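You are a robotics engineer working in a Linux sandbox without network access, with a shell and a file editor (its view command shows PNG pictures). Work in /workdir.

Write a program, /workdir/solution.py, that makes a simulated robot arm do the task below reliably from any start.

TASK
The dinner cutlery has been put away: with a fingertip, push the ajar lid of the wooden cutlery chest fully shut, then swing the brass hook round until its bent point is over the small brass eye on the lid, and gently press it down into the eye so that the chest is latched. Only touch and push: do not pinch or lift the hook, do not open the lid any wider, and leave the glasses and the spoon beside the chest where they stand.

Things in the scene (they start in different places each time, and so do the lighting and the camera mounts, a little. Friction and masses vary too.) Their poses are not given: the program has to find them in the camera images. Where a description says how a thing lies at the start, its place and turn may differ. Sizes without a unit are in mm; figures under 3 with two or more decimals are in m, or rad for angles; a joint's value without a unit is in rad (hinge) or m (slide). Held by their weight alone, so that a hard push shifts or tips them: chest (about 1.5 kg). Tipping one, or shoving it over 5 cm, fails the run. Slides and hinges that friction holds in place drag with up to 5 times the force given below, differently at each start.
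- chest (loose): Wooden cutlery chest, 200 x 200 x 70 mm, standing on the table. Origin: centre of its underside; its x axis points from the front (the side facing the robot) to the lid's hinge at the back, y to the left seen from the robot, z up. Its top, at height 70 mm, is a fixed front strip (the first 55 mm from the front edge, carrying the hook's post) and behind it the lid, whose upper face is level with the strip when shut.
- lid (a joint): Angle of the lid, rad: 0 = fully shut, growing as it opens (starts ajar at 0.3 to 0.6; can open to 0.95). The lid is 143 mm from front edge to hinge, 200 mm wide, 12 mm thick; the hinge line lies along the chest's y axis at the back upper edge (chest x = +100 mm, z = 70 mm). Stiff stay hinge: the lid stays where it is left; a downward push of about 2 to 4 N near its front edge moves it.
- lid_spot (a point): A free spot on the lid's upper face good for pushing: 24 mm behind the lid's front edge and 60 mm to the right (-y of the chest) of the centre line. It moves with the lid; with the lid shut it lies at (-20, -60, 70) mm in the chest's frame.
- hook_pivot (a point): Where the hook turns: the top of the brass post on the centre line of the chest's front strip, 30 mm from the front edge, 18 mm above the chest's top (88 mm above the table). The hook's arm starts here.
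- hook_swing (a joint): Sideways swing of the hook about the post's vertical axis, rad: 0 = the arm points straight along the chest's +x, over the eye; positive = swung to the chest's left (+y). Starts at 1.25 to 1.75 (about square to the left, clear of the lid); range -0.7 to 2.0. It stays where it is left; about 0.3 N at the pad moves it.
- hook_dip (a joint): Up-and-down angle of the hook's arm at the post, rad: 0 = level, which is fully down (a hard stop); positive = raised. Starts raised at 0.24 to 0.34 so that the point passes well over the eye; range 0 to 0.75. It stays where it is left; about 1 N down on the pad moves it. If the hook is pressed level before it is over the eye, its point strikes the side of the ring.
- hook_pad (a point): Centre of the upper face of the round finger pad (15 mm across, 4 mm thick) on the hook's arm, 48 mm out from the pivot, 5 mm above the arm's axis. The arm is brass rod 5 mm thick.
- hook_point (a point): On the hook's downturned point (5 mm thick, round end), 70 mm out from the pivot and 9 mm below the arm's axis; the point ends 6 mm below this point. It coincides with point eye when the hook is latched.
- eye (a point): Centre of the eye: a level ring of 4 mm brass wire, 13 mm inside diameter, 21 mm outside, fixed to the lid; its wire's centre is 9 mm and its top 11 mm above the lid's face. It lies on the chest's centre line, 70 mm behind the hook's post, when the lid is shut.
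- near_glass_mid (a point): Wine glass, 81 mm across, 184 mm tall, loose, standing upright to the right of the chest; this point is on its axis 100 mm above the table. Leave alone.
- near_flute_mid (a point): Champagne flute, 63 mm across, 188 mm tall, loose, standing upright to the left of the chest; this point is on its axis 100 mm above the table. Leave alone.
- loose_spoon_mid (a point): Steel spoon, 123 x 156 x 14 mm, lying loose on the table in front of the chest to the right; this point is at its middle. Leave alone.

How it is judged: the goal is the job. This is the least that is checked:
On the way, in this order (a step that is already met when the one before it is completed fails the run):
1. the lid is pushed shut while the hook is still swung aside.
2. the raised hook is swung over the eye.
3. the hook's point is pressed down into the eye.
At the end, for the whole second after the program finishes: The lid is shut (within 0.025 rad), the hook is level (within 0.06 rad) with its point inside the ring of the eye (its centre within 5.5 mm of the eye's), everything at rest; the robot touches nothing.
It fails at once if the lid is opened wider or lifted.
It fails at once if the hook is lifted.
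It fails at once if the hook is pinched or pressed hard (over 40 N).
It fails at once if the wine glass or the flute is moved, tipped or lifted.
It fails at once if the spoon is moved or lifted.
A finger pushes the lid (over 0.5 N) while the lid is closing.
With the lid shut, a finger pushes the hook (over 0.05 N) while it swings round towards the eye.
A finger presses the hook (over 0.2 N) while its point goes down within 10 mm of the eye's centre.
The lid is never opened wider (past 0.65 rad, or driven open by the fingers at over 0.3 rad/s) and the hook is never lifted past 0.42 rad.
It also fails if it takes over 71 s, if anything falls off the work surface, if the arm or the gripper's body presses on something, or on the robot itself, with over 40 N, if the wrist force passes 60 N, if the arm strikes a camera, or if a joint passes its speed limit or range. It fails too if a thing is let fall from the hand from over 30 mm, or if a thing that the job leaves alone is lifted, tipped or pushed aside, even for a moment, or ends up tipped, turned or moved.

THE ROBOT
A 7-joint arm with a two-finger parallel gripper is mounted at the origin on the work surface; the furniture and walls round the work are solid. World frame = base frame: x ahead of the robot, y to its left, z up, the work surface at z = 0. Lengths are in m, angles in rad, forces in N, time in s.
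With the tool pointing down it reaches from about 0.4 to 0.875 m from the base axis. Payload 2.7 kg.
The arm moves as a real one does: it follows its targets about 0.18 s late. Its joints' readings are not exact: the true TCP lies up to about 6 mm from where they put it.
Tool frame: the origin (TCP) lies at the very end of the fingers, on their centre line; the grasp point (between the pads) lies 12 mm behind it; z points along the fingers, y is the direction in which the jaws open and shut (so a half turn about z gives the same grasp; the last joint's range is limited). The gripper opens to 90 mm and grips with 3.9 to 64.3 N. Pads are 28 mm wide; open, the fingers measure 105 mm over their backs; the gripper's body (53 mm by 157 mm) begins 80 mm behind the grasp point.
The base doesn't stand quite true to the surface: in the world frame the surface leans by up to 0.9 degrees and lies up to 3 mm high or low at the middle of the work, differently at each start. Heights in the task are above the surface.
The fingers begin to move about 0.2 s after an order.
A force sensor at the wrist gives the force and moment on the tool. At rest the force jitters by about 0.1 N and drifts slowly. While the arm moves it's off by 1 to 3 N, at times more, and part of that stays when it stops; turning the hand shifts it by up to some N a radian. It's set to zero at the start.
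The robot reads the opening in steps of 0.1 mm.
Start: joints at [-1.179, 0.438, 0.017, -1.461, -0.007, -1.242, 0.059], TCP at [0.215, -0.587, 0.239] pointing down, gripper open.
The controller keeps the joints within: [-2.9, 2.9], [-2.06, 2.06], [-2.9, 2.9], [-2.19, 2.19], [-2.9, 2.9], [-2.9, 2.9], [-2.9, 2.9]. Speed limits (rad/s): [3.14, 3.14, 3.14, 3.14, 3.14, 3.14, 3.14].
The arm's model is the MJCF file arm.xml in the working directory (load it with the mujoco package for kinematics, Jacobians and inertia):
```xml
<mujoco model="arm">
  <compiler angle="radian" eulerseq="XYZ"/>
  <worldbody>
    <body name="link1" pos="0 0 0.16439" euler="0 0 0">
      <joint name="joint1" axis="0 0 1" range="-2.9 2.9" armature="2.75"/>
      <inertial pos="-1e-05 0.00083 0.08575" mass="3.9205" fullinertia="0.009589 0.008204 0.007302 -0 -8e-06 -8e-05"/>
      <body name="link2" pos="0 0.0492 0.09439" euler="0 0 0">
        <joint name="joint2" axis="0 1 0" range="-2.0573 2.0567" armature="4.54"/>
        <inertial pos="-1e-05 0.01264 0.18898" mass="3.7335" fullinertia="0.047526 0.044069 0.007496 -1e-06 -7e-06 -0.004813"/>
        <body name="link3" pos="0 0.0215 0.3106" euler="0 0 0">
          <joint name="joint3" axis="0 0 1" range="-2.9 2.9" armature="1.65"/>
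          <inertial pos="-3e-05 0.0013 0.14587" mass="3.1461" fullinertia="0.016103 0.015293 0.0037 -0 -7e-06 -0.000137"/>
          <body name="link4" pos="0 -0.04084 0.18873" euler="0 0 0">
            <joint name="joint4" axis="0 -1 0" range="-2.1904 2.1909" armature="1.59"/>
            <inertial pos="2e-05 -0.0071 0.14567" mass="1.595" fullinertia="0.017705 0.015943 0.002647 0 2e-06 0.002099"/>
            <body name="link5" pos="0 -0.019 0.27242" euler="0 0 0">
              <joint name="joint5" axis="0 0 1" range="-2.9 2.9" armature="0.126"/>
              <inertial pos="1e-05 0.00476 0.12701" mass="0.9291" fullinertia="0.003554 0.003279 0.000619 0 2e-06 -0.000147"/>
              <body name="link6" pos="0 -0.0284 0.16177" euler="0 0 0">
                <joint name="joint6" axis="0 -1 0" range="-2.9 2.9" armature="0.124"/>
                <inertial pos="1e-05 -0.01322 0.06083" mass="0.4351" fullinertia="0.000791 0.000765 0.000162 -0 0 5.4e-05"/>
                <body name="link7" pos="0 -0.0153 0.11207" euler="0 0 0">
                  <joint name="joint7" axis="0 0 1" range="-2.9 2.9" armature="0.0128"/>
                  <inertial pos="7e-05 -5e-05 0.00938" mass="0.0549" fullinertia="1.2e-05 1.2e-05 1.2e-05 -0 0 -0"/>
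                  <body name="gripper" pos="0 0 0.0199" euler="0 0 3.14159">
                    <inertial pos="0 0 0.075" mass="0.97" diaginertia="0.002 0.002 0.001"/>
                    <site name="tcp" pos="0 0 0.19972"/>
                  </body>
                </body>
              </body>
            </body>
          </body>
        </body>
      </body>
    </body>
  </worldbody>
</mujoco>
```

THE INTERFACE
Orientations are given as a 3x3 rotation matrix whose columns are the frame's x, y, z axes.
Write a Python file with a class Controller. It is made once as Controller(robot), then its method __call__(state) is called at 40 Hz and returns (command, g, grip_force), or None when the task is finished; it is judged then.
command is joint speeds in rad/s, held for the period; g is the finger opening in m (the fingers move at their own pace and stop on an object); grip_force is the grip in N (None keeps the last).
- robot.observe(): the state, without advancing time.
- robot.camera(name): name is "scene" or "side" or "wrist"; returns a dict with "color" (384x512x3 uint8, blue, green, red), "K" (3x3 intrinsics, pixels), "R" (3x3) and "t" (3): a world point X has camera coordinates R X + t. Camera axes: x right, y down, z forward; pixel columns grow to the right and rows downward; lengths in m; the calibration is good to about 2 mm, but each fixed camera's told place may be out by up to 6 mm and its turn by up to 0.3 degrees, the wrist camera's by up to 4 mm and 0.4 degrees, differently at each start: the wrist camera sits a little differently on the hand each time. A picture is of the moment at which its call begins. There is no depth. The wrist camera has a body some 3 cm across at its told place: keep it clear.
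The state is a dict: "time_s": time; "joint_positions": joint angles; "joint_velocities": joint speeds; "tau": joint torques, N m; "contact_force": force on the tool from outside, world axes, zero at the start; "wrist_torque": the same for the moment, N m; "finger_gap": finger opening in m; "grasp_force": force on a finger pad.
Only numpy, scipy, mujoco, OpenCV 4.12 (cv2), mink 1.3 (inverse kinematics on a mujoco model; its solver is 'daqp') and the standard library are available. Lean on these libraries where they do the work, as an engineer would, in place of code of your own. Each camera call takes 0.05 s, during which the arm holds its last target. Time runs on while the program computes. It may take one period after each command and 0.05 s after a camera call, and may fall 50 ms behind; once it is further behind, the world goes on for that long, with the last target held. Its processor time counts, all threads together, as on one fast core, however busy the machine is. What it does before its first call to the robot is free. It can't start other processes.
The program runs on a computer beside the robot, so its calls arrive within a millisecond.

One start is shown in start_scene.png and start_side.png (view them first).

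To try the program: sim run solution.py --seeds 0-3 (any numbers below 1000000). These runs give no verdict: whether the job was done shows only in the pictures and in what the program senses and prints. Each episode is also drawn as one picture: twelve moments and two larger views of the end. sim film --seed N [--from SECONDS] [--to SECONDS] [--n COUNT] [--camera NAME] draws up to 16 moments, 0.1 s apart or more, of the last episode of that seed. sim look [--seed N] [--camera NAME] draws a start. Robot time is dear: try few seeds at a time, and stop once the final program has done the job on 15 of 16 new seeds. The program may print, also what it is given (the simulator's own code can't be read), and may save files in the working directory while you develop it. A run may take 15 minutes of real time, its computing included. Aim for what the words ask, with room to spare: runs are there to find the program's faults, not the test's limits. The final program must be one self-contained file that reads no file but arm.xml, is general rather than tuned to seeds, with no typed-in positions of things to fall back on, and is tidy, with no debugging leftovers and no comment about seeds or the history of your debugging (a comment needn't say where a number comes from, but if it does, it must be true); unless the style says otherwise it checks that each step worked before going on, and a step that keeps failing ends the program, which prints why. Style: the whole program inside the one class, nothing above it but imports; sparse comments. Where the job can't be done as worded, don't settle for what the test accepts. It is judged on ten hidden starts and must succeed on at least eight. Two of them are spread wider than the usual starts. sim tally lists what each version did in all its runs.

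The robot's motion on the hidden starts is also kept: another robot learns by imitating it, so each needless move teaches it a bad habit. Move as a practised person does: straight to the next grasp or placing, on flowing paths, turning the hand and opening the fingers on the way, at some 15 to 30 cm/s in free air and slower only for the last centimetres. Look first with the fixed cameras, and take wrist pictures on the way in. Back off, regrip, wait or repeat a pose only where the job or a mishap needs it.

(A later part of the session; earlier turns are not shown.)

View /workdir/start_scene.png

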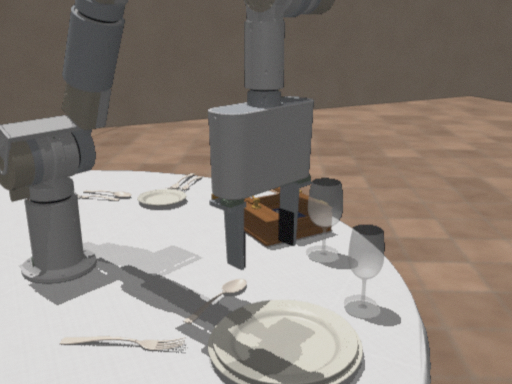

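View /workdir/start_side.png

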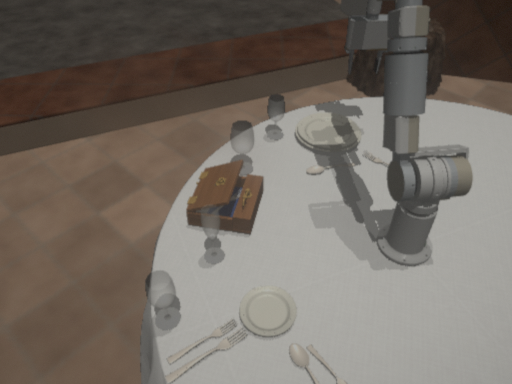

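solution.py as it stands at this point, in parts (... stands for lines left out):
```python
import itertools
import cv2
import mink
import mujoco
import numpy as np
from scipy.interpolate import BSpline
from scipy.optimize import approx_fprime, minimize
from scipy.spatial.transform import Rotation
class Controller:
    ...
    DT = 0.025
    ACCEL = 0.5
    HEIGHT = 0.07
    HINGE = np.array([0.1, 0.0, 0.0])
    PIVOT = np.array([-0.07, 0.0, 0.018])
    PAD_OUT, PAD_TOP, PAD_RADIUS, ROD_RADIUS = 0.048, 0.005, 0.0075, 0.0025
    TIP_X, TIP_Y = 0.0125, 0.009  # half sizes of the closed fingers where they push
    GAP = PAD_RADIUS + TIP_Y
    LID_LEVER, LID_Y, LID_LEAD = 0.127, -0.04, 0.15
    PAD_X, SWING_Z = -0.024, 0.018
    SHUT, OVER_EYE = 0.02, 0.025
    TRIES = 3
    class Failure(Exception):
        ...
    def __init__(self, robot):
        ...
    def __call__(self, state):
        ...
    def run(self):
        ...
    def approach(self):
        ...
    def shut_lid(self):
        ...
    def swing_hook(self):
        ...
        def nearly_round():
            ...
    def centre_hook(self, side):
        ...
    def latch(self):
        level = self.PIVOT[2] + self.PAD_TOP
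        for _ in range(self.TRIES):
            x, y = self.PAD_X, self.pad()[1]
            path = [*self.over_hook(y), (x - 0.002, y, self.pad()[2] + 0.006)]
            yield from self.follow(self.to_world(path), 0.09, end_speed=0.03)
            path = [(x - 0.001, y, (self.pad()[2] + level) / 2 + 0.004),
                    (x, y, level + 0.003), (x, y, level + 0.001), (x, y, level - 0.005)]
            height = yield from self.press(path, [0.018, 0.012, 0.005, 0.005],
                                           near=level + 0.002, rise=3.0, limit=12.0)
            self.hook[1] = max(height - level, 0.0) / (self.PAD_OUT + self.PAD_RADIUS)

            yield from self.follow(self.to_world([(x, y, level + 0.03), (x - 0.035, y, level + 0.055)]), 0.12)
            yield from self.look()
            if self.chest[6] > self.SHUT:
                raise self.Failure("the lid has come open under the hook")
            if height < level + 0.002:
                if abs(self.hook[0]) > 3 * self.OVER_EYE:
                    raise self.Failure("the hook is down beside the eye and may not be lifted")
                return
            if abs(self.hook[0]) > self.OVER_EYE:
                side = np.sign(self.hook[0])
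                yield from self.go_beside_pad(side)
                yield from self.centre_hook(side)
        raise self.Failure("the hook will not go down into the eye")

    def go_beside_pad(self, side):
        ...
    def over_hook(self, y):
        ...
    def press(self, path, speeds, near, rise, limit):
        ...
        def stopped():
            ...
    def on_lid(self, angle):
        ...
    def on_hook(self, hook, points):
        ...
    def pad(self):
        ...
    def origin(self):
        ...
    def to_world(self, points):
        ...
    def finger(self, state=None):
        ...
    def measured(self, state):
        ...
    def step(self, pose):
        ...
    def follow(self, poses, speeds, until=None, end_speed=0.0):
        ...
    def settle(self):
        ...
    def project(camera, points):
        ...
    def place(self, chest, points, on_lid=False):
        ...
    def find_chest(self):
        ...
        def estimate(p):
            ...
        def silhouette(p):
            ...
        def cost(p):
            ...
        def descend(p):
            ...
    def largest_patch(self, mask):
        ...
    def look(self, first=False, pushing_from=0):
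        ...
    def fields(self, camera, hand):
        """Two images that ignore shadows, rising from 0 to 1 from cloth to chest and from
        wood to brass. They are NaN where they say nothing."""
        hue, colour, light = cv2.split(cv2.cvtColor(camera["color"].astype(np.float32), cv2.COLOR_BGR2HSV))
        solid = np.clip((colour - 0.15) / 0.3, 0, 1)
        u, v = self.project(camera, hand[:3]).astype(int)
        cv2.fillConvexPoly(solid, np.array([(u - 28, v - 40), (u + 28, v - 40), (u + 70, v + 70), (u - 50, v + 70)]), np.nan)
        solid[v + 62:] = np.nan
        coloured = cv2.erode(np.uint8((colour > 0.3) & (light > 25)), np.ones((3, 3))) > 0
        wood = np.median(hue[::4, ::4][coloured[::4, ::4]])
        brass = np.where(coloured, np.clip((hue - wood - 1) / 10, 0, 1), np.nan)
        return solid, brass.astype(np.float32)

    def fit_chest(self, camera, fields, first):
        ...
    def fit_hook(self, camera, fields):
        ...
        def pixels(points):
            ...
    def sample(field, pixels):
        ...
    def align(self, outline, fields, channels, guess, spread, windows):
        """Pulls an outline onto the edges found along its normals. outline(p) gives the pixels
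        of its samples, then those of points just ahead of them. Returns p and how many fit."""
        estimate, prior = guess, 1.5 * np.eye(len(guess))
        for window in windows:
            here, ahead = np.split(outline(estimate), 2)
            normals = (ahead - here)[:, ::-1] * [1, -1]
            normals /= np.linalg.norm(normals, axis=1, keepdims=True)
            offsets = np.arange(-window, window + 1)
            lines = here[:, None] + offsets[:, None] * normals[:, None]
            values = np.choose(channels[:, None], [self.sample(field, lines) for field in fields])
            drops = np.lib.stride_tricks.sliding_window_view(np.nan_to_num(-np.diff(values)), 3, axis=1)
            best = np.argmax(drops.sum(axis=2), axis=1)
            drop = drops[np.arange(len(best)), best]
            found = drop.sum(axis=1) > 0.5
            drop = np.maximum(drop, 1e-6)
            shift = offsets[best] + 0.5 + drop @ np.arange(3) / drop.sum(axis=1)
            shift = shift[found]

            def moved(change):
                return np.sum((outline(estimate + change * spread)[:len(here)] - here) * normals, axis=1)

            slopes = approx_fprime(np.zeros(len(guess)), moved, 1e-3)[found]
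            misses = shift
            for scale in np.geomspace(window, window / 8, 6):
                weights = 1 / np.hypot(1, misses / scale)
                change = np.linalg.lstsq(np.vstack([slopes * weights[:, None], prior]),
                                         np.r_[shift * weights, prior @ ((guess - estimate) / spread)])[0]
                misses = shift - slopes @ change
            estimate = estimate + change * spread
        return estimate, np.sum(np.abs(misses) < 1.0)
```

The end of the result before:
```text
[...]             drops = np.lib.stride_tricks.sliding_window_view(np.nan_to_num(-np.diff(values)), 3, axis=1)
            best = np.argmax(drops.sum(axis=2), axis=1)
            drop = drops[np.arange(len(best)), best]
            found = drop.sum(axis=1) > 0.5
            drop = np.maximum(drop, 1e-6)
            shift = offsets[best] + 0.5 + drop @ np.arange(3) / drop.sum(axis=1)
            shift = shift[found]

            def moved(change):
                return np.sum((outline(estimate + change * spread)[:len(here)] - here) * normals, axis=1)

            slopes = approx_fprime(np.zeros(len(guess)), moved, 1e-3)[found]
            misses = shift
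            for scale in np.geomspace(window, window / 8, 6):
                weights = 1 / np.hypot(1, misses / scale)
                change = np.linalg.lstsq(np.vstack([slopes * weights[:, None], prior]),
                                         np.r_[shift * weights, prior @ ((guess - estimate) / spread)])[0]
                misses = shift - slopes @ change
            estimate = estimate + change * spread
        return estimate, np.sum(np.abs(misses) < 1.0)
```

```bash
cd /workdir; python3 - <<'E'
s=open('solution.py').read()
s=s.replace('''            yield from self.follow(self.to_world([(x, y, level + 0.03), (x - 0.035, y, level + 0.055)]), 0.12)
''','''            path = [(x, y, level + 0.008), (x, y, level + 0.03), (x - 0.035, y, level + 0.055)]
            yield from self.follow(self.to_world(path), [0.03, 0.15, 0.15])
''')
s=s.replace('''            shift = offsets[best] + 0.5 + drop @ np.arange(3) / drop.sum(axis=1)
            shift = shift[found]
''','''            shift = (offsets[best] + 0.5 + drop @ np.arange(3) / drop.sum(axis=1))[found]
''')
s=s.replace('''        cv2.fillConvexPoly(solid, np.array([(u - 28, v - 40), (u + 28, v - 40), (u + 70, v + 70), (u - 50, v + 70)]), np.nan)
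''','''        fingers = np.array([(u - 28, v - 40), (u + 28, v - 40), (u + 70, v + 70), (u - 50, v + 70)])
        cv2.fillConvexPoly(solid, fingers, np.nan)
''')
s=s.replace('''        wood = np.median(hue[::4, ::4][coloured[::4, ::4]])
''','''        wood = np.median(hue[coloured]) if coloured.any() else np.nan
''')
open('solution.py','w').write(s)
E
sed -n 1,275p solution.py; awk 'length>120' solution.py; sim run solution.py --seeds 100-107
```

```text
import itertools

import cv2
import mink
import mujoco
import numpy as np
from scipy.interpolate import BSpline
from scipy.optimize import approx_fprime, minimize
from scipy.spatial.transform import Rotation


class Controller:
    """Shuts the chest's lid and latches its hook with the tip of the closed fingers.

    The chest frame used here has its origin at the centre of the chest's top.
    A chest estimate is (x, y, z, yaw, roll, pitch, lid angle), a hook estimate
    (swing, dip), and a hand pose (x, y, z, yaw) with the tool pointing down.
    """

    DT = 0.025
    ACCEL = 0.5
    HEIGHT = 0.07
    HINGE = np.array([0.1, 0.0, 0.0])
    PIVOT = np.array([-0.07, 0.0, 0.018])
    PAD_OUT, PAD_TOP, PAD_RADIUS, ROD_RADIUS = 0.048, 0.005, 0.0075, 0.0025
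    TIP_X, TIP_Y = 0.0125, 0.009  # half sizes of the closed fingers where they push
    GAP = PAD_RADIUS + TIP_Y
    LID_LEVER, LID_Y, LID_LEAD = 0.127, -0.04, 0.15
    PAD_X, SWING_Z = -0.024, 0.018
    SHUT, OVER_EYE = 0.02, 0.025
    TRIES = 3

    class Failure(Exception):
        pass

    def __init__(self, robot):
        self.robot = robot
        self.model = mujoco.MjModel.from_xml_path("arm.xml")
        self.data = mujoco.MjData(self.model)
        self.target = mink.Configuration(self.model)
        # Position outweighs orientation: close to the base the hand leans to spare the elbow.
        self.reach = mink.FrameTask("tcp", "site", position_cost=1.0, orientation_cost=0.05)
        self.elbow = mink.PostureTask(self.model, cost=[0, 0, 1, 0, 0, 0, 0])
        self.limits = [mink.ConfigurationLimit(self.model, gain=0.3, min_distance_from_limits=0.04)]
        self.velocity = np.zeros(4)
        self.forces = []
        self.top = None  # height of the shut lid, once touched
        self.skew = 0.0  # sideways offset between what the fingertip touches and the camera sees
        self.hook = np.array([np.nan, 0.29])
        self.job = self.run()

    def __call__(self, state):
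        self.state = state
        self.forces.append(state["contact_force"][2])
        return next(self.job, None)

    # ---- the job

    def run(self):
        self.target.update(self.state["joint_positions"])
        self.elbow.set_target(self.target.q)
        self.pose = self.measured(self.state)
        try:
            self.find_chest()
            yield from self.approach()
            yield from self.shut_lid()
            yield from self.swing_hook()
            yield from self.latch()
        except self.Failure as why:
            print(f"Stopped: {why}")
            if self.pose[2] < 2 * self.HEIGHT:
                yield from self.follow([self.pose + [0, 0, 0.05, 0]], 0.08)
        yield from self.settle()

    def approach(self):
        """Crosses above the glasses and takes a wrist picture on the way down to the lid."""
        x = self.on_lid(self.chest[6] + self.LID_LEAD)[0]
        poses = self.to_world([(x, -0.26, 0.2), (x, self.LID_Y, 0.2), (x, self.LID_Y, 0.12)])
        before, after = np.linalg.norm(np.diff([self.pose[:2], *poses[:2, :2]], axis=0), axis=1)
        poses[0, 3] += (self.pose[3] - poses[0, 3]) * after / (before + after)
        yield from self.follow(poses, [0.3, 0.22, 0.15], until=lambda: self.finger()[1] > -0.065)
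        yield from self.look(first=True)

    def shut_lid(self):
        """Pushes the lid down along its arc, then checks it while going round the hook's post."""
        x, y, z = self.on_lid(0)[0], self.LID_Y, self.SWING_Z
        for attempt in range(self.TRIES):
            angles = np.linspace(self.chest[6] + self.LID_LEAD, 0.055, 8)
            path = [*map(self.on_lid, angles), (x, y, 0.004), (x, y, -0.012)]
            speeds = np.r_[np.interp(angles, [0.055, 0.25, 0.7], [0.02, 0.07, 0.1]), 0.009, 0.009]
            height = yield from self.press(path, speeds, near=0.012, rise=5.0 + 8.0 * attempt, limit=35.0)
            if height > 0.012:
                raise self.Failure("something blocks the lid")
            self.top = self.measured(self.state)[2]

            path = [(x, y, z), (-0.06, y - 0.006, z), (-0.116, y + 0.005, z), (-0.122, 0.03, z)]
            yield from self.follow(self.to_world(path), 0.15, until=lambda: self.finger()[1] > -0.015)
            yield from self.look()
            if self.chest[6] < self.SHUT:
                return
            self.top = None
            above = self.on_lid(self.chest[6] + 0.4)
            yield from self.follow(self.to_world([(*self.finger()[:2], above[2] + 0.02), above]), 0.15)
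        raise self.Failure("the lid will not stay shut")

    def swing_hook(self):
        """Carries on round the post. The fingertip's leading corner drifts outwards along
        the hook as it pushes, so that it cannot wedge against the pad."""
        angles = np.linspace(1.9, 0.5, 8)
        radii = np.interp(angles, [0.2, 1.6], [0.058, 0.049])
        arc = [(self.PIVOT[0] + r * np.cos(a) - self.TIP_X, r * np.sin(a) + self.TIP_Y, self.SWING_Z)
               for a, r in zip(angles, radii)]
        path = [(-0.122, 0.04, self.SWING_Z), *arc, (self.PAD_X, 0.023, self.SWING_Z)]
        speeds = np.r_[0.14, np.linspace(0.1, 0.05, 8), 0.03]

        def nearly_round():
            x, y, _ = self.finger()
            return x > self.PIVOT[0] and y < 0.034

        yield from self.follow(self.to_world(path), speeds, until=nearly_round)
        yield from self.look(pushing_from=1)
        yield from self.centre_hook(1)

    def centre_hook(self, side):
        """Pushes the hook over the eye from the given side, correcting by the wrist camera."""
        for _ in range(2 * self.TRIES + 2):
            swing = self.hook[0]
            if abs(swing) < self.OVER_EYE and not self.velocity.any():
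                return
            if side * swing < -self.OVER_EYE:
                side = -side
                self.skew += side * 0.001  # aim short, rather than overshoot again
                yield from self.go_beside_pad(side)
            goal = self.skew + side * self.GAP
            poses = self.to_world([(self.PAD_X, goal, self.SWING_Z)])
            if abs(swing) > 0.2:
                yield from self.follow(poses, 0.02, until=lambda: side * (self.finger()[1] - goal) < 0.006)
            else:
                yield from self.follow(poses, 0.015)
                yield from self.settle()
            yield from self.look(pushing_from=side)
        raise self.Failure("the hook will not come to rest over the eye")

    def latch(self):
        level = self.PIVOT[2] + self.PAD_TOP
        for _ in range(self.TRIES):
            x, y = self.PAD_X, self.pad()[1]
            path = [*self.over_hook(y), (x - 0.002, y, self.pad()[2] + 0.006)]
            yield from self.follow(self.to_world(path), 0.09, end_speed=0.03)
            path = [(x - 0.001, y, (self.pad()[2] + level) / 2 + 0.004),
                    (x, y, level + 0.003), (x, y, level + 0.001), (x, y, level - 0.005)]
            height = yield from self.press(path, [0.018, 0.012, 0.005, 0.005],
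                                           near=level + 0.002, rise=3.0, limit=12.0)
            self.hook[1] = max(height - level, 0.0) / (self.PAD_OUT + self.PAD_RADIUS)

            path = [(x, y, level + 0.008), (x, y, level + 0.03), (x - 0.035, y, level + 0.055)]
            yield from self.follow(self.to_world(path), [0.03, 0.15, 0.15])
            yield from self.look()
            if self.chest[6] > self.SHUT:
                raise self.Failure("the lid has come open under the hook")
            if height < level + 0.002:
                if abs(self.hook[0]) > 3 * self.OVER_EYE:
                    raise self.Failure("the hook is down beside the eye and may not be lifted")
                return
            if abs(self.hook[0]) > self.OVER_EYE:
                side = np.sign(self.hook[0])
                yield from self.go_beside_pad(side)
                yield from self.centre_hook(side)
        raise self.Failure("the hook will not go down into the eye")

    def go_beside_pad(self, side):
        y = self.pad()[1] + side * (self.GAP + 0.009)
        above = self.over_hook(y)
        yield from self.follow(self.to_world([*above, above[-1] - [0, 0, 0.01], (self.PAD_X, y, self.SWING_Z)]), 0.08)

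    def over_hook(self, y):
        """A path to above y that first leaves the hook sideways, so as not to lift it."""
        x, start, z = self.finger()
        _, pad_y, pad_z = self.pad()
        clear = pad_z + 0.013
        path = []
        if z < pad_z:
            away = start + np.sign(start - pad_y) * 0.006
            path = [(x, (start + 2 * away) / 3, z), (x, away, z + 0.002), (x, away, clear)]
        return np.array([*path, (self.PAD_X - 0.002, y, clear)])

    def press(self, path, speeds, near, rise, limit):
        """Follows a path down until the force rises at a hard stop; returns the height reached."""
        free = np.median(self.forces[-20:])

        def stopped():
            force = np.mean(self.forces[-2:])
            jump = force - np.median(self.forces[-20:-4])
            return force - free > limit or (self.finger()[2] < near and jump > rise)

        if not (yield from self.follow(self.to_world(path), speeds, until=stopped)):
            raise self.Failure("the fingertip met nothing where a hard stop should be")
        self.velocity = np.array([0, 0, 0.03, 0])
        return self.finger()[2]

    # ---- places on the chest

    def on_lid(self, angle):
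        lever = self.LID_LEVER
        return self.HINGE + [self.TIP_X - lever * np.cos(angle), self.LID_Y, lever * np.sin(angle)]

    def on_hook(self, hook, points):
        return self.PIVOT + Rotation.from_euler("ZY", [hook[0], -hook[1]]).apply(points)

    def pad(self):
        """The pad's top, as the fingertip finds it."""
        return self.on_hook(self.hook, [self.PAD_OUT, 0, self.PAD_TOP]) + [0, self.skew, 0]

    def origin(self):
        return np.r_[self.chest[:2], self.chest[2] if self.top is None else self.top]

    def to_world(self, points):
        places = Rotation.from_euler("z", self.chest[3]).apply(np.array(points)) + self.origin()
        return np.c_[places, np.full(len(places), self.chest[3])]

    def finger(self, state=None):
        place = self.measured(state or self.state)[:3]
        return Rotation.from_euler("z", -self.chest[3]).apply(place - self.origin())

    # ---- motion

    def measured(self, state):
        self.data.qpos[:] = state["joint_positions"]
        mujoco.mj_kinematics(self.model, self.data)
        tcp = self.data.site("tcp")
        return np.r_[tcp.xpos, np.arctan2(tcp.xmat[3], tcp.xmat[0])]

    def step(self, pose):
        self.velocity = (pose - self.pose) / self.DT
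        self.pose = pose
        down = mink.SO3.from_rpy_radians(np.pi, 0.0, pose[3])
        self.reach.set_target(mink.SE3.from_rotation_and_translation(down, pose[:3]))
        speeds = mink.solve_ik(self.target, [self.reach, self.elbow], self.DT, "daqp",
                               damping=1e-8, limits=self.limits)
        speeds /= max(1.0, np.abs(speeds).max() / 1.5)
        self.target.integrate_inplace(speeds, self.DT)
        return speeds, 0.0, 20.0

    def follow(self, poses, speeds, until=None, end_speed=0.0):
        """Flows from the present motion along the B-spline of the given control poses.
        Returns True if it was cut short by the condition."""
        knots = np.c_[np.array(poses), np.broadcast_to(speeds, len(poses))]
        speed = np.linalg.norm(self.velocity[:3])
        lead = [np.r_[self.pose, max(speed, knots[0, 4])]]
        if speed > 0:
            ahead = min(0.15, 0.4 * np.linalg.norm(knots[0, :3] - self.pose[:3]) / speed)
            lead.append(lead[0] + np.r_[self.velocity * ahead, 0])
        knots = np.vstack([lead, knots])
        degree = min(2, len(knots) - 1)
        spacing = np.r_[[0] * degree, np.linspace(0, 1, len(knots) - degree + 1), [1] * degree]
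        curve = BSpline(spacing, knots, degree)(np.linspace(0, 1, 300))
        chords = np.diff(curve[:, :3], axis=0)
        lengths = np.linalg.norm(chords, axis=1) + 1e-9
        along = np.r_[0, np.cumsum(lengths)]
        bend = np.linalg.norm(np.diff(chords / lengths[:, None], axis=0), axis=1) / lengths[1:]
        limit = np.minimum(curve[:, 4], np.sqrt(self.ACCEL / np.r_[1, bend + 1e-6, 1]))
        limit[-1] = end_speed
        braking = np.minimum.accumulate((limit ** 2 + self.ACCEL * along)[::-1])[::-1] - self.ACCEL * along
        limit = np.sqrt(np.maximum(braking, 0.003 ** 2))

        done = 0.0
        while done < along[-1]:
            speed = min(speed + self.ACCEL * self.DT, np.interp(done, along, limit))
            done += speed * self.DT
            yield self.step(np.array([np.interp(done, along, c) for c in curve[:, :4].T]))
            if until and until():
                return True
        if not end_speed:
            self.velocity = np.zeros(4)
        return False
seed 100: ran (15.02 s)
  peaks (forces smoothed over 0.04 s; joint_speed as a share of its limit): {'wrist_N': 18.5, 'joint_speed': 0.17}
seed 101: ran (15.57 s)
  peaks (forces smoothed over 0.04 s; joint_speed as a share of its limit): {'wrist_N': 18.51, 'joint_speed': 0.16}
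seed 102: ran (14.6 s)
  peaks (forces smoothed over 0.04 s; joint_speed as a share of its limit): {'wrist_N': 18.61, 'joint_speed': 0.16}
seed 103: ran (15.15 s)
  peaks (forces smoothed over 0.04 s; joint_speed as a share of its limit): {'wrist_N': 16.1, 'joint_speed': 0.15}
seed 104: ran (15.22 s)
  peaks (forces smoothed over 0.04 s; joint_speed as a share of its limit): {'wrist_N': 16.58, 'joint_speed': 0.18}
seed 105: ran (15.2 s)
  peaks (forces smoothed over 0.04 s; joint_speed as a share of its limit): {'wrist_N': 17.37, 'joint_speed': 0.19}
seed 106: ran (15.35 s)
  peaks (forces smoothed over 0.04 s; joint_speed as a share of its limit): {'wrist_N': 16.18, 'joint_speed': 0.16}
seed 107: ran (15.12 s)
  peaks (forces smoothed over 0.04 s; joint_speed as a share of its limit): {'wrist_N': 17.51, 'joint_speed': 0.16}
seed 100 drawn, picture: /workdir/pics/film_36_100.png
seed 101 drawn, picture: /workdir/pics/film_36_101.png
seed 102 drawn, picture: /workdir/pics/film_36_102.png
seed 103 drawn, picture: /workdir/pics/film_36_103.png
seed 104 drawn, picture: /workdir/pics/film_36_104.png
seed 105 drawn, picture: /workdir/pics/film_36_105.png
seed 106 drawn, picture: /workdir/pics/film_36_106.png
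seed 107 drawn, picture: /workdir/pics/film_36_107.png
8 run
```

```bash
cd /workdir; sim run solution.py --seeds 108-115; python3 - <<'E'
import cv2,glob,numpy as np
z=[];w=[]
for s in range(100,116):
    im=cv2.imread(sorted(glob.glob(f'pics/film_*_{s}.png'))[-1])
    a=cv2.resize(im[735:975,220:420],None,fx=1.25,fy=1.25*1.0,interpolation=cv2.INTER_CUBIC);a=cv2.resize(im[745:885,245:395],(450,420),interpolation=cv2.INTER_CUBIC);cv2.putText(a,str(s),(5,25),0,.8,(0,255,255),2);z.append(a)
    b=cv2.resize(im[760:1060,700:1100],(480,360));cv2.putText(b,str(s),(5,25),0,.8,(0,255,255),2);w.append(b)
for n,l in (('z',z),('s',w)):cv2.imwrite(f'pics/end_{n}.png',np.vstack([np.hstack(l[i:i+4]) for i in range(0,16,4)]))
E
```

View /workdir/pics/end_z.png

View /workdir/pics/end_s.png

```text
seed 108: ran (14.77 s)
  peaks (forces smoothed over 0.04 s; joint_speed as a share of its limit): {'wrist_N': 16.95, 'joint_speed': 0.16}
seed 109: ran (14.85 s)
  peaks (forces smoothed over 0.04 s; joint_speed as a share of its limit): {'wrist_N': 17.6, 'joint_speed': 0.17}
seed 110: ran (15.42 s)
  peaks (forces smoothed over 0.04 s; joint_speed as a share of its limit): {'wrist_N': 15.9, 'joint_speed': 0.16}
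seed 111: ran (14.97 s)
  peaks (forces smoothed over 0.04 s; joint_speed as a share of its limit): {'wrist_N': 17.15, 'joint_speed': 0.15}
seed 112: ran (14.72 s)
  peaks (forces smoothed over 0.04 s; joint_speed as a share of its limit): {'wrist_N': 18.38, 'joint_speed': 0.18}
seed 113: ran (15.12 s)
  peaks (forces smoothed over 0.04 s; joint_speed as a share of its limit): {'wrist_N': 17.83, 'joint_speed': 0.17}
seed 114: ran (15.2 s)
  peaks (forces smoothed over 0.04 s; joint_speed as a share of its limit): {'wrist_N': 16.08, 'joint_speed': 0.15}
seed 115: ran (14.9 s)
  peaks (forces smoothed over 0.04 s; joint_speed as a share of its limit): {'wrist_N': 18.47, 'joint_speed': 0.16}
seed 108 drawn, picture: /workdir/pics/film_44_108.png
seed 109 drawn, picture: /workdir/pics/film_44_109.png
seed 110 drawn, picture: /workdir/pics/film_44_110.png
seed 111 drawn, picture: /workdir/pics/film_44_111.png
seed 112 drawn, picture: /workdir/pics/film_44_112.png
seed 113 drawn, picture: /workdir/pics/film_44_113.png
seed 114 drawn, picture: /workdir/pics/film_44_114.png
seed 115 drawn, picture: /workdir/pics/film_44_115.png
8 run
```

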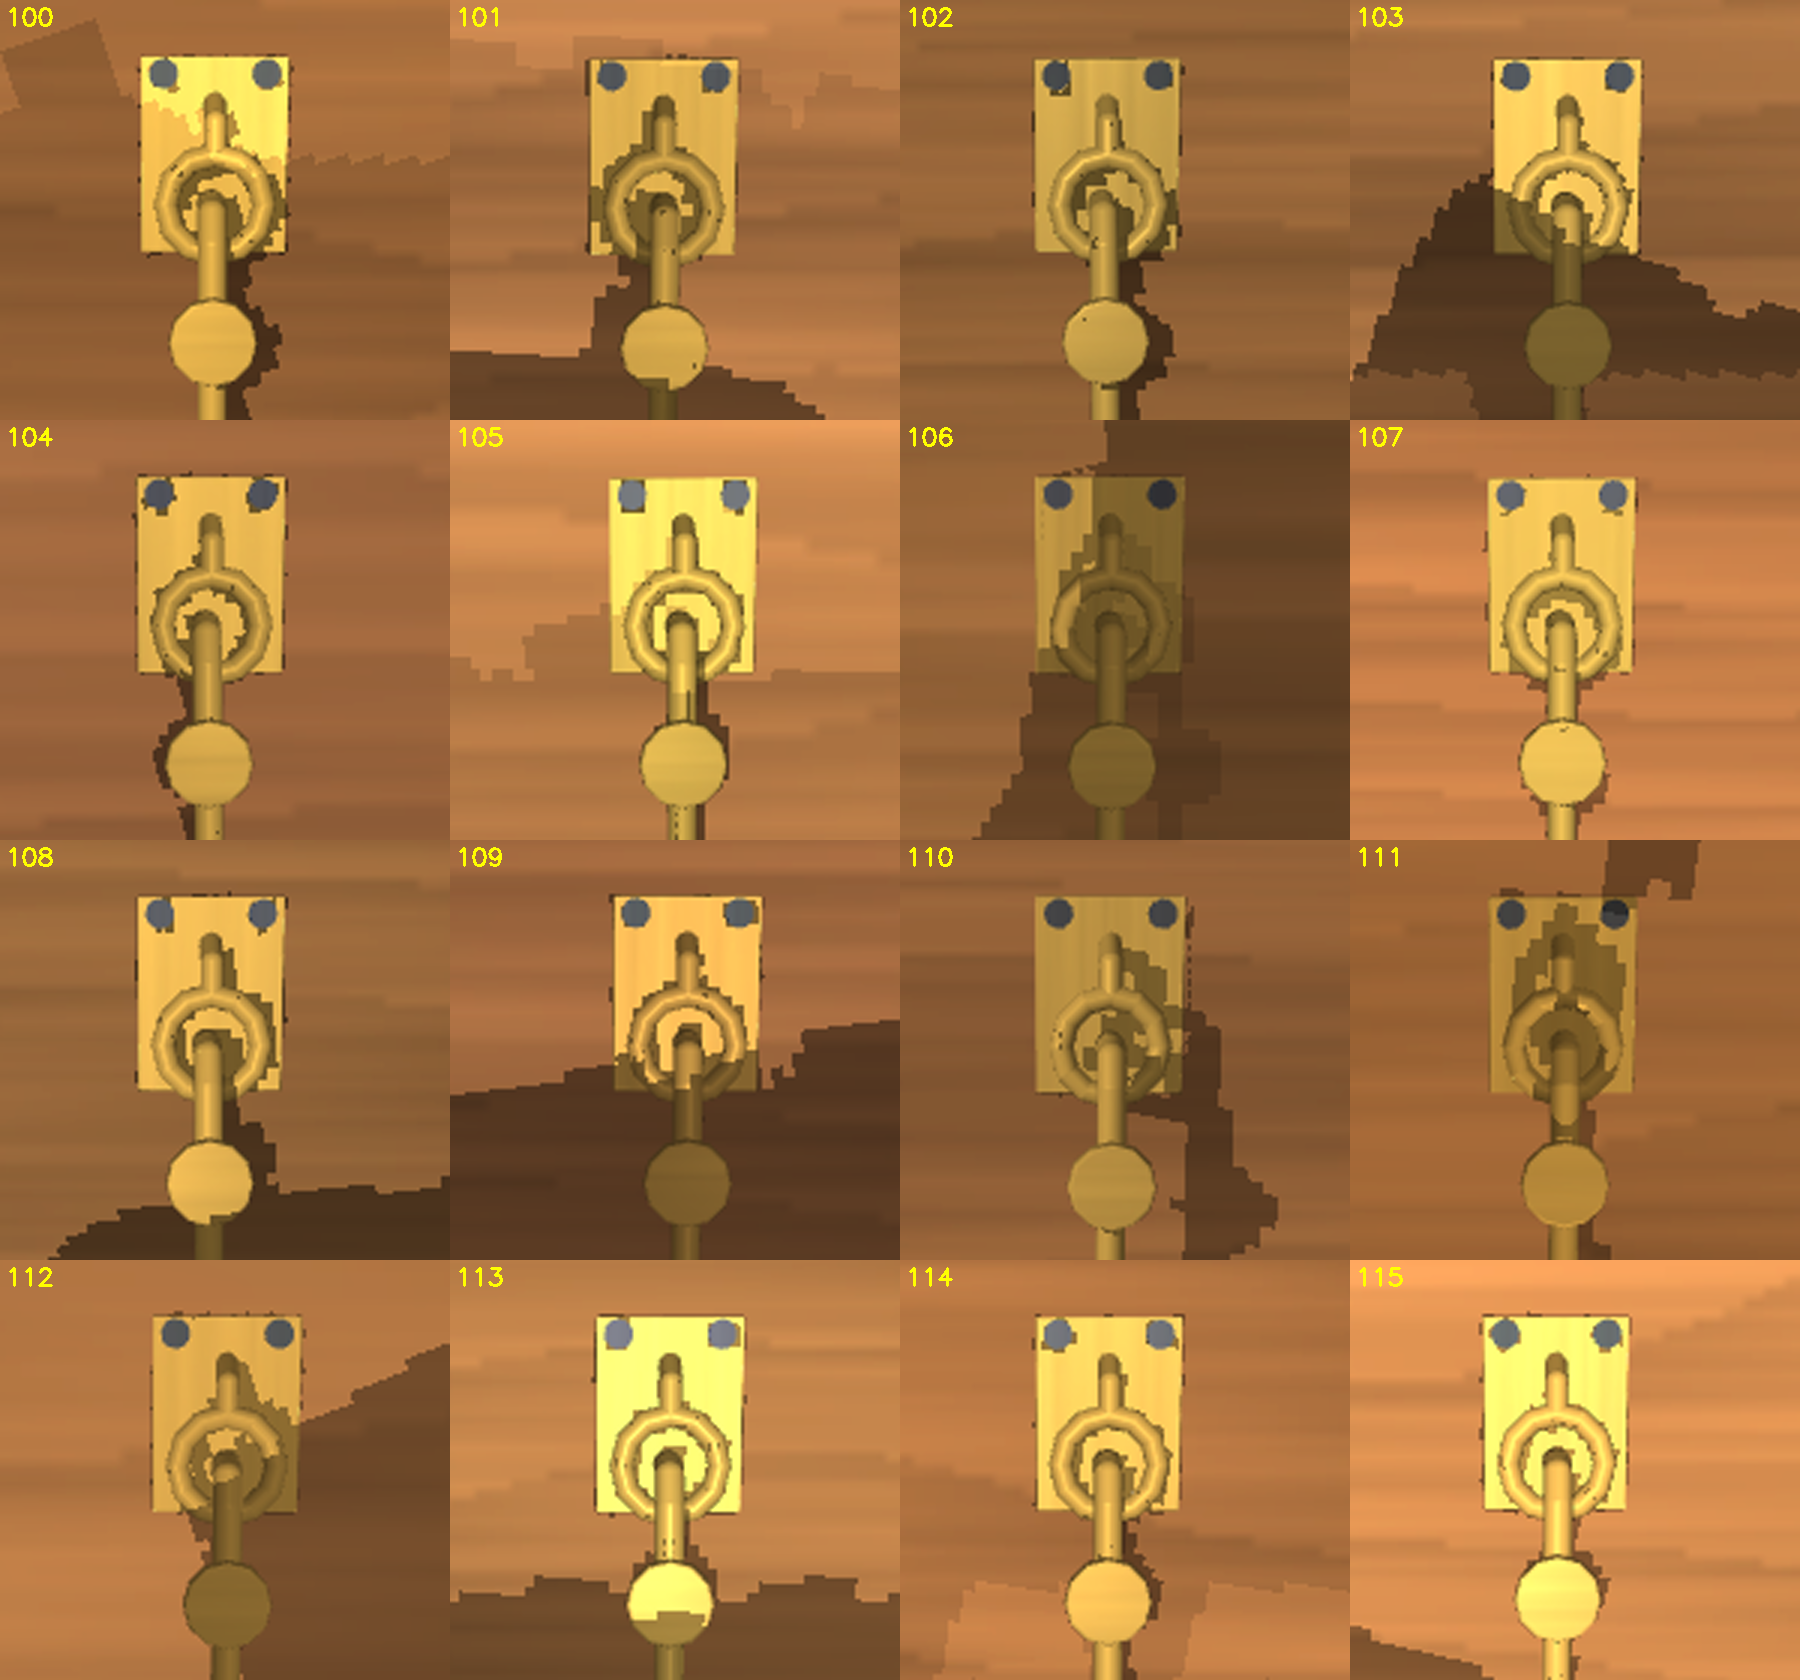

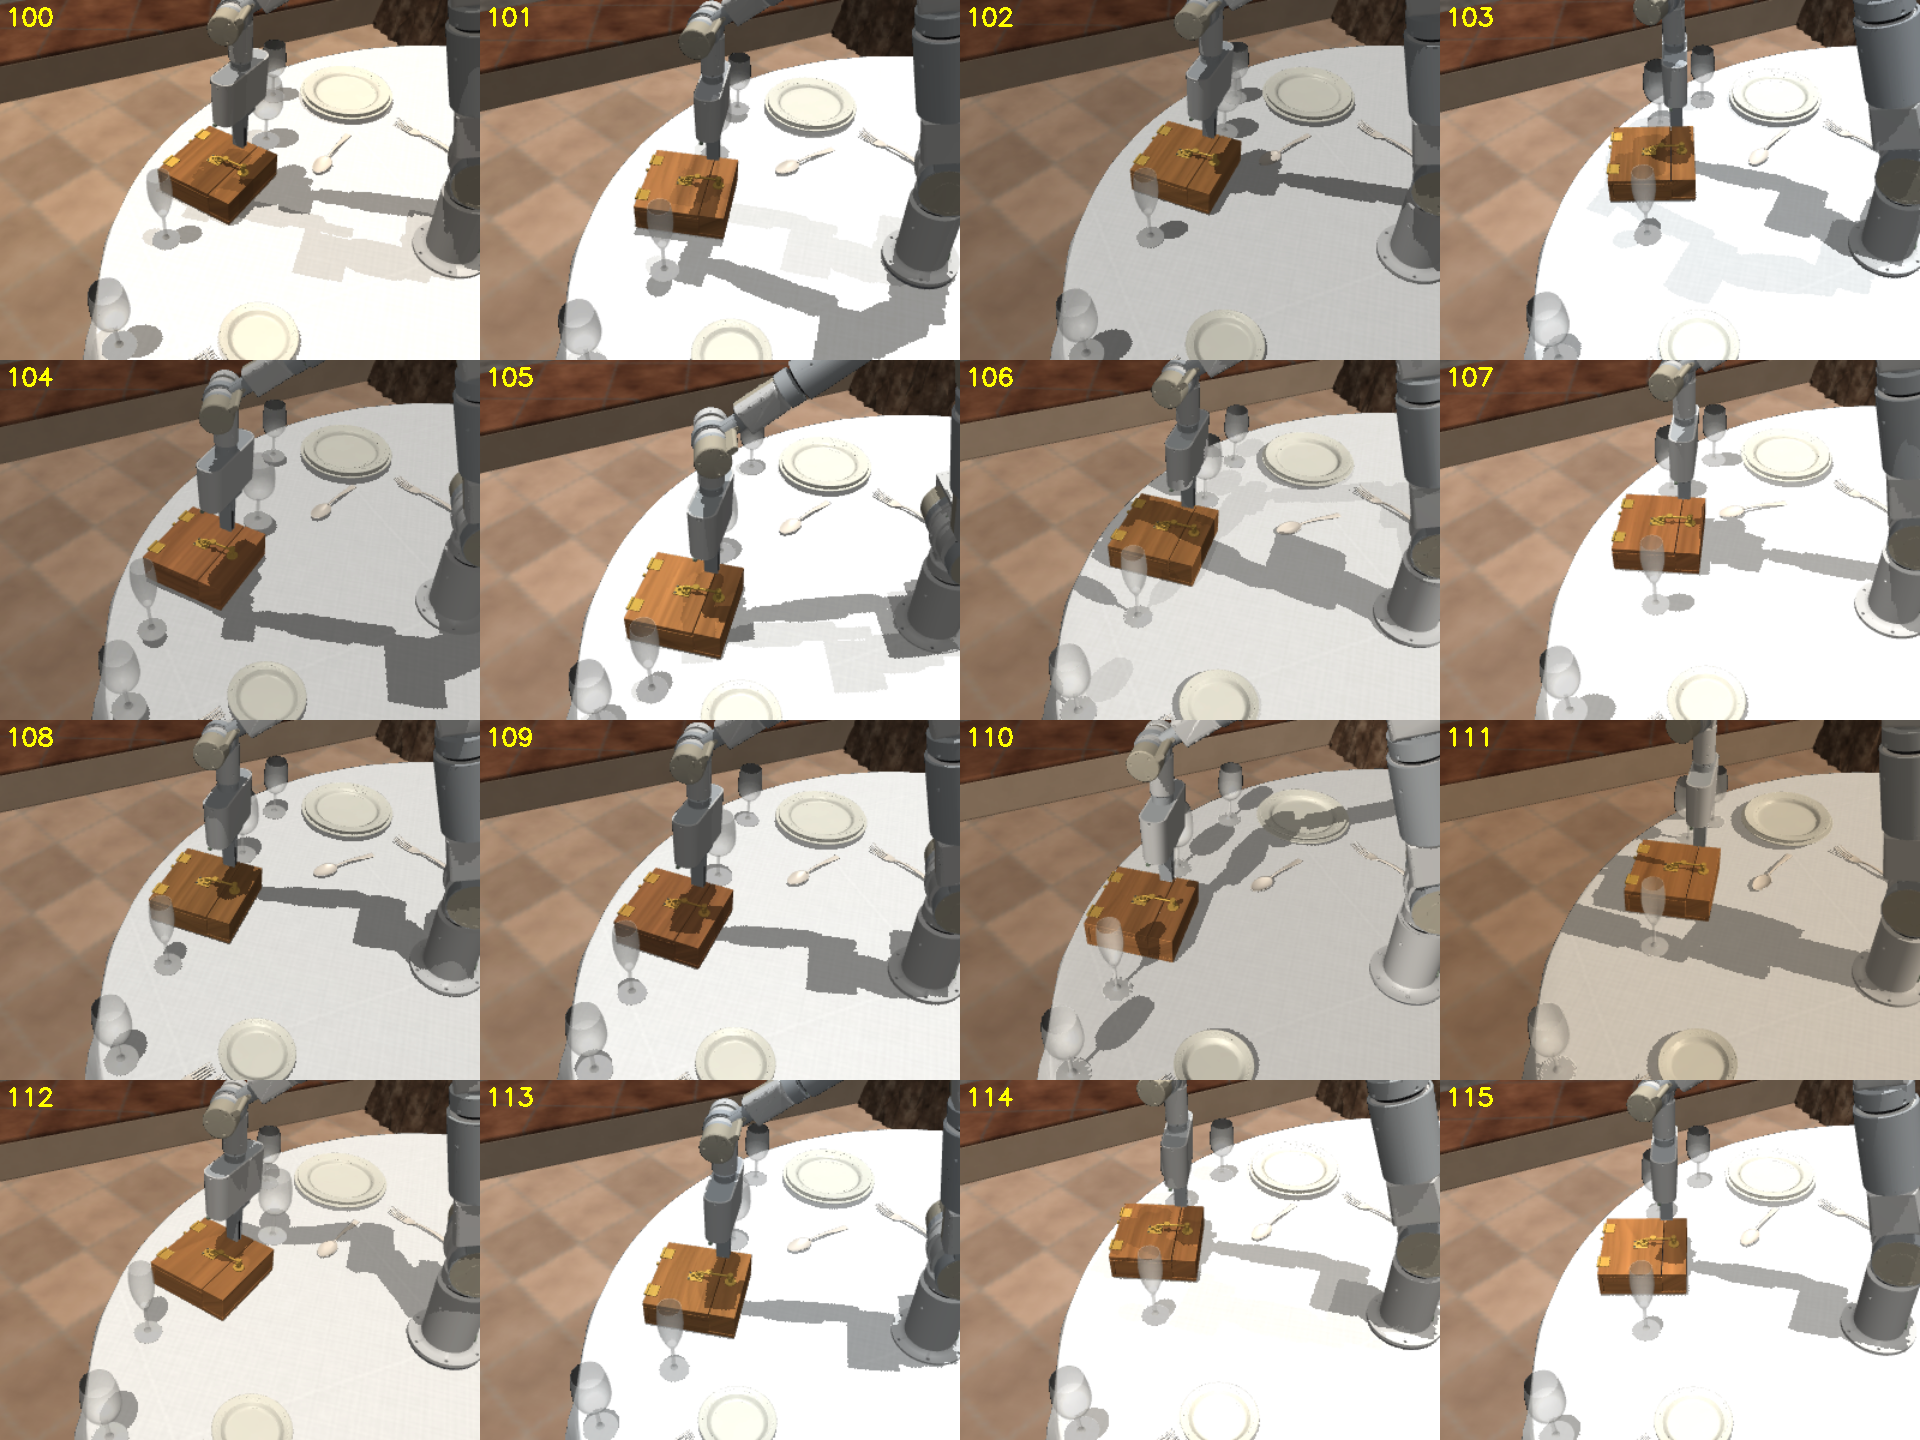

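```bash
cd /workdir; sim look --seed 111 --camera side; cat > dev/tint.py <<'E'
import sys,glob,pickle,numpy as np
sys.path.insert(0,'.')
from solution import *
im=cv2.imread(sorted(glob.glob('pics/look_*'),key=lambda f:int(f[10:-4]))[-1]);print('111 cloth',np.median(im[290:370,380:500].reshape(-1,3),0))
S=[pickle.load(open(f'data/start{i}.pkl','rb'))['side'] for i in range(12)]
print([np.median(s['color'][290:370,380:500].reshape(-1,3),0).astype(int).tolist() for s in S])
class R:
    def camera(s,n):return s.c
r=R();c=Controller(r)
def tint(cam,g):return dict(cam,color=np.clip(cam['color']*np.array(g),0,255).astype(np.uint8))
W=[pickle.load(open(f,'rb')) for f in sorted(glob.glob('keep/run_*'))]
ref=[];wref=[]
for g in ([1,1,1],[.85,.93,1],[.8,.9,1],[.75,.88,1],[.68,.84,1],[1,.93,.85],[1,.88,.75],[.55,.55,.55],[.4,.4,.4],[1.4,1.4,1.4]):
    E=[]
    for s in S:
        r.c=tint(s,g)
        try:c.find_chest();E.append(c.chest[:4].copy())
        except c.Failure:E.append(np.full(4,9.))
    E=np.array(E);ref=E if not len(ref) else ref;H=[]
    for L,P,ch in W:
        c.chest=np.r_[ch[:2]+.01,.07,ch[3],0,0,.45];c.hook=np.array([0,.29]);ok=True
        for k,(cam,_,st) in enumerate(P[:-2]):
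            cam=tint(cam,g);F=c.fields(cam,c.measured(st));ok&=bool(c.fit_chest(cam,F,k==0) and (k==0 or c.fit_hook(cam,F)))
        H.append(c.hook[0] if ok else 9)
    H=np.array(H);wref=H if not len(wref) else wref
    print(g,'side bad',int((np.abs(E-ref)[:,:2].max(1)>.015).sum()),'/12  wrist bad',int((abs(H-wref)>.015).sum()),'/6')
E
python3 dev/tint.py
```

```text
picture: /workdir/pics/look_5.png
111 cloth [147. 155. 160.]
[[153, 156, 156], [166, 168, 167], [160, 167, 170], [158, 160, 159], [148, 147, 147], [169, 166, 165], [153, 154, 152], [184, 185, 184], [162, 169, 171], [176, 172, 167], [172, 172, 172], [153, 155, 156]]
[1, 1, 1] side bad 0 /12  wrist bad 0 /6
[0.85, 0.93, 1] side bad 2 /12  wrist bad 0 /6
[0.8, 0.9, 1] side bad 11 /12  wrist bad 0 /6
[0.75, 0.88, 1] side bad 12 /12  wrist bad 1 /6
[0.68, 0.84, 1] side bad 12 /12  wrist bad 6 /6
[1, 0.93, 0.85] side bad 5 /12  wrist bad 0 /6
[1, 0.88, 0.75] side bad 12 /12  wrist bad 1 /6
[0.55, 0.55, 0.55] side bad 0 /12  wrist bad 0 /6
[0.4, 0.4, 0.4] side bad 8 /12  wrist bad 2 /6
[1.4, 1.4, 1.4] side bad 3 /12  wrist bad 0 /6
```

```bash
cd /workdir; sim tally; rm -rf __pycache__ data keep dev; ls
```

```text
version 1, dev/grab.py: 12 runs, on seeds 0-11; peak wrist force 0 N, highest fall 0 mm, largest shift of a thing to be left alone 1 mm
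version 2, dev/explore.py: 3 runs, on seeds 0-2; peak wrist force 31 N, highest fall 0 mm, largest shift of a thing to be left alone 0 mm
version 3, dev/dbg.py: 3 runs, on seeds 0-2; peak wrist force 19 N, highest fall 0 mm, largest shift of a thing to be left alone 0 mm
version 4, dev/dbg.py: 6 runs, on seeds 3-8; peak wrist force 18 N, highest fall 0 mm, largest shift of a thing to be left alone 0 mm
version 5, dev/fa.py: 1 runs, on seeds 9; peak wrist force 25 N, highest fall 0 mm, largest shift of a thing to be left alone 0 mm
version 6, dev/fb.py: 1 runs, on seeds 3; peak wrist force 18 N, highest fall 0 mm, largest shift of a thing to be left alone 0 mm
version 7, dev/fa.py: 1 runs, on seeds 9; peak wrist force 16 N, highest fall 0 mm, largest shift of a thing to be left alone 0 mm
version 8, dev/dbg.py: 1 runs, on seeds 10; peak wrist force 16 N, highest fall 0 mm, largest shift of a thing to be left alone 0 mm
version 9, solution.py as it stands: 16 runs, on seeds 100-115; peak wrist force 19 N, highest fall 0 mm, largest shift of a thing to be left alone 0 mm
arm.xml
pics
solution.py
start_scene.png
start_side.png
```

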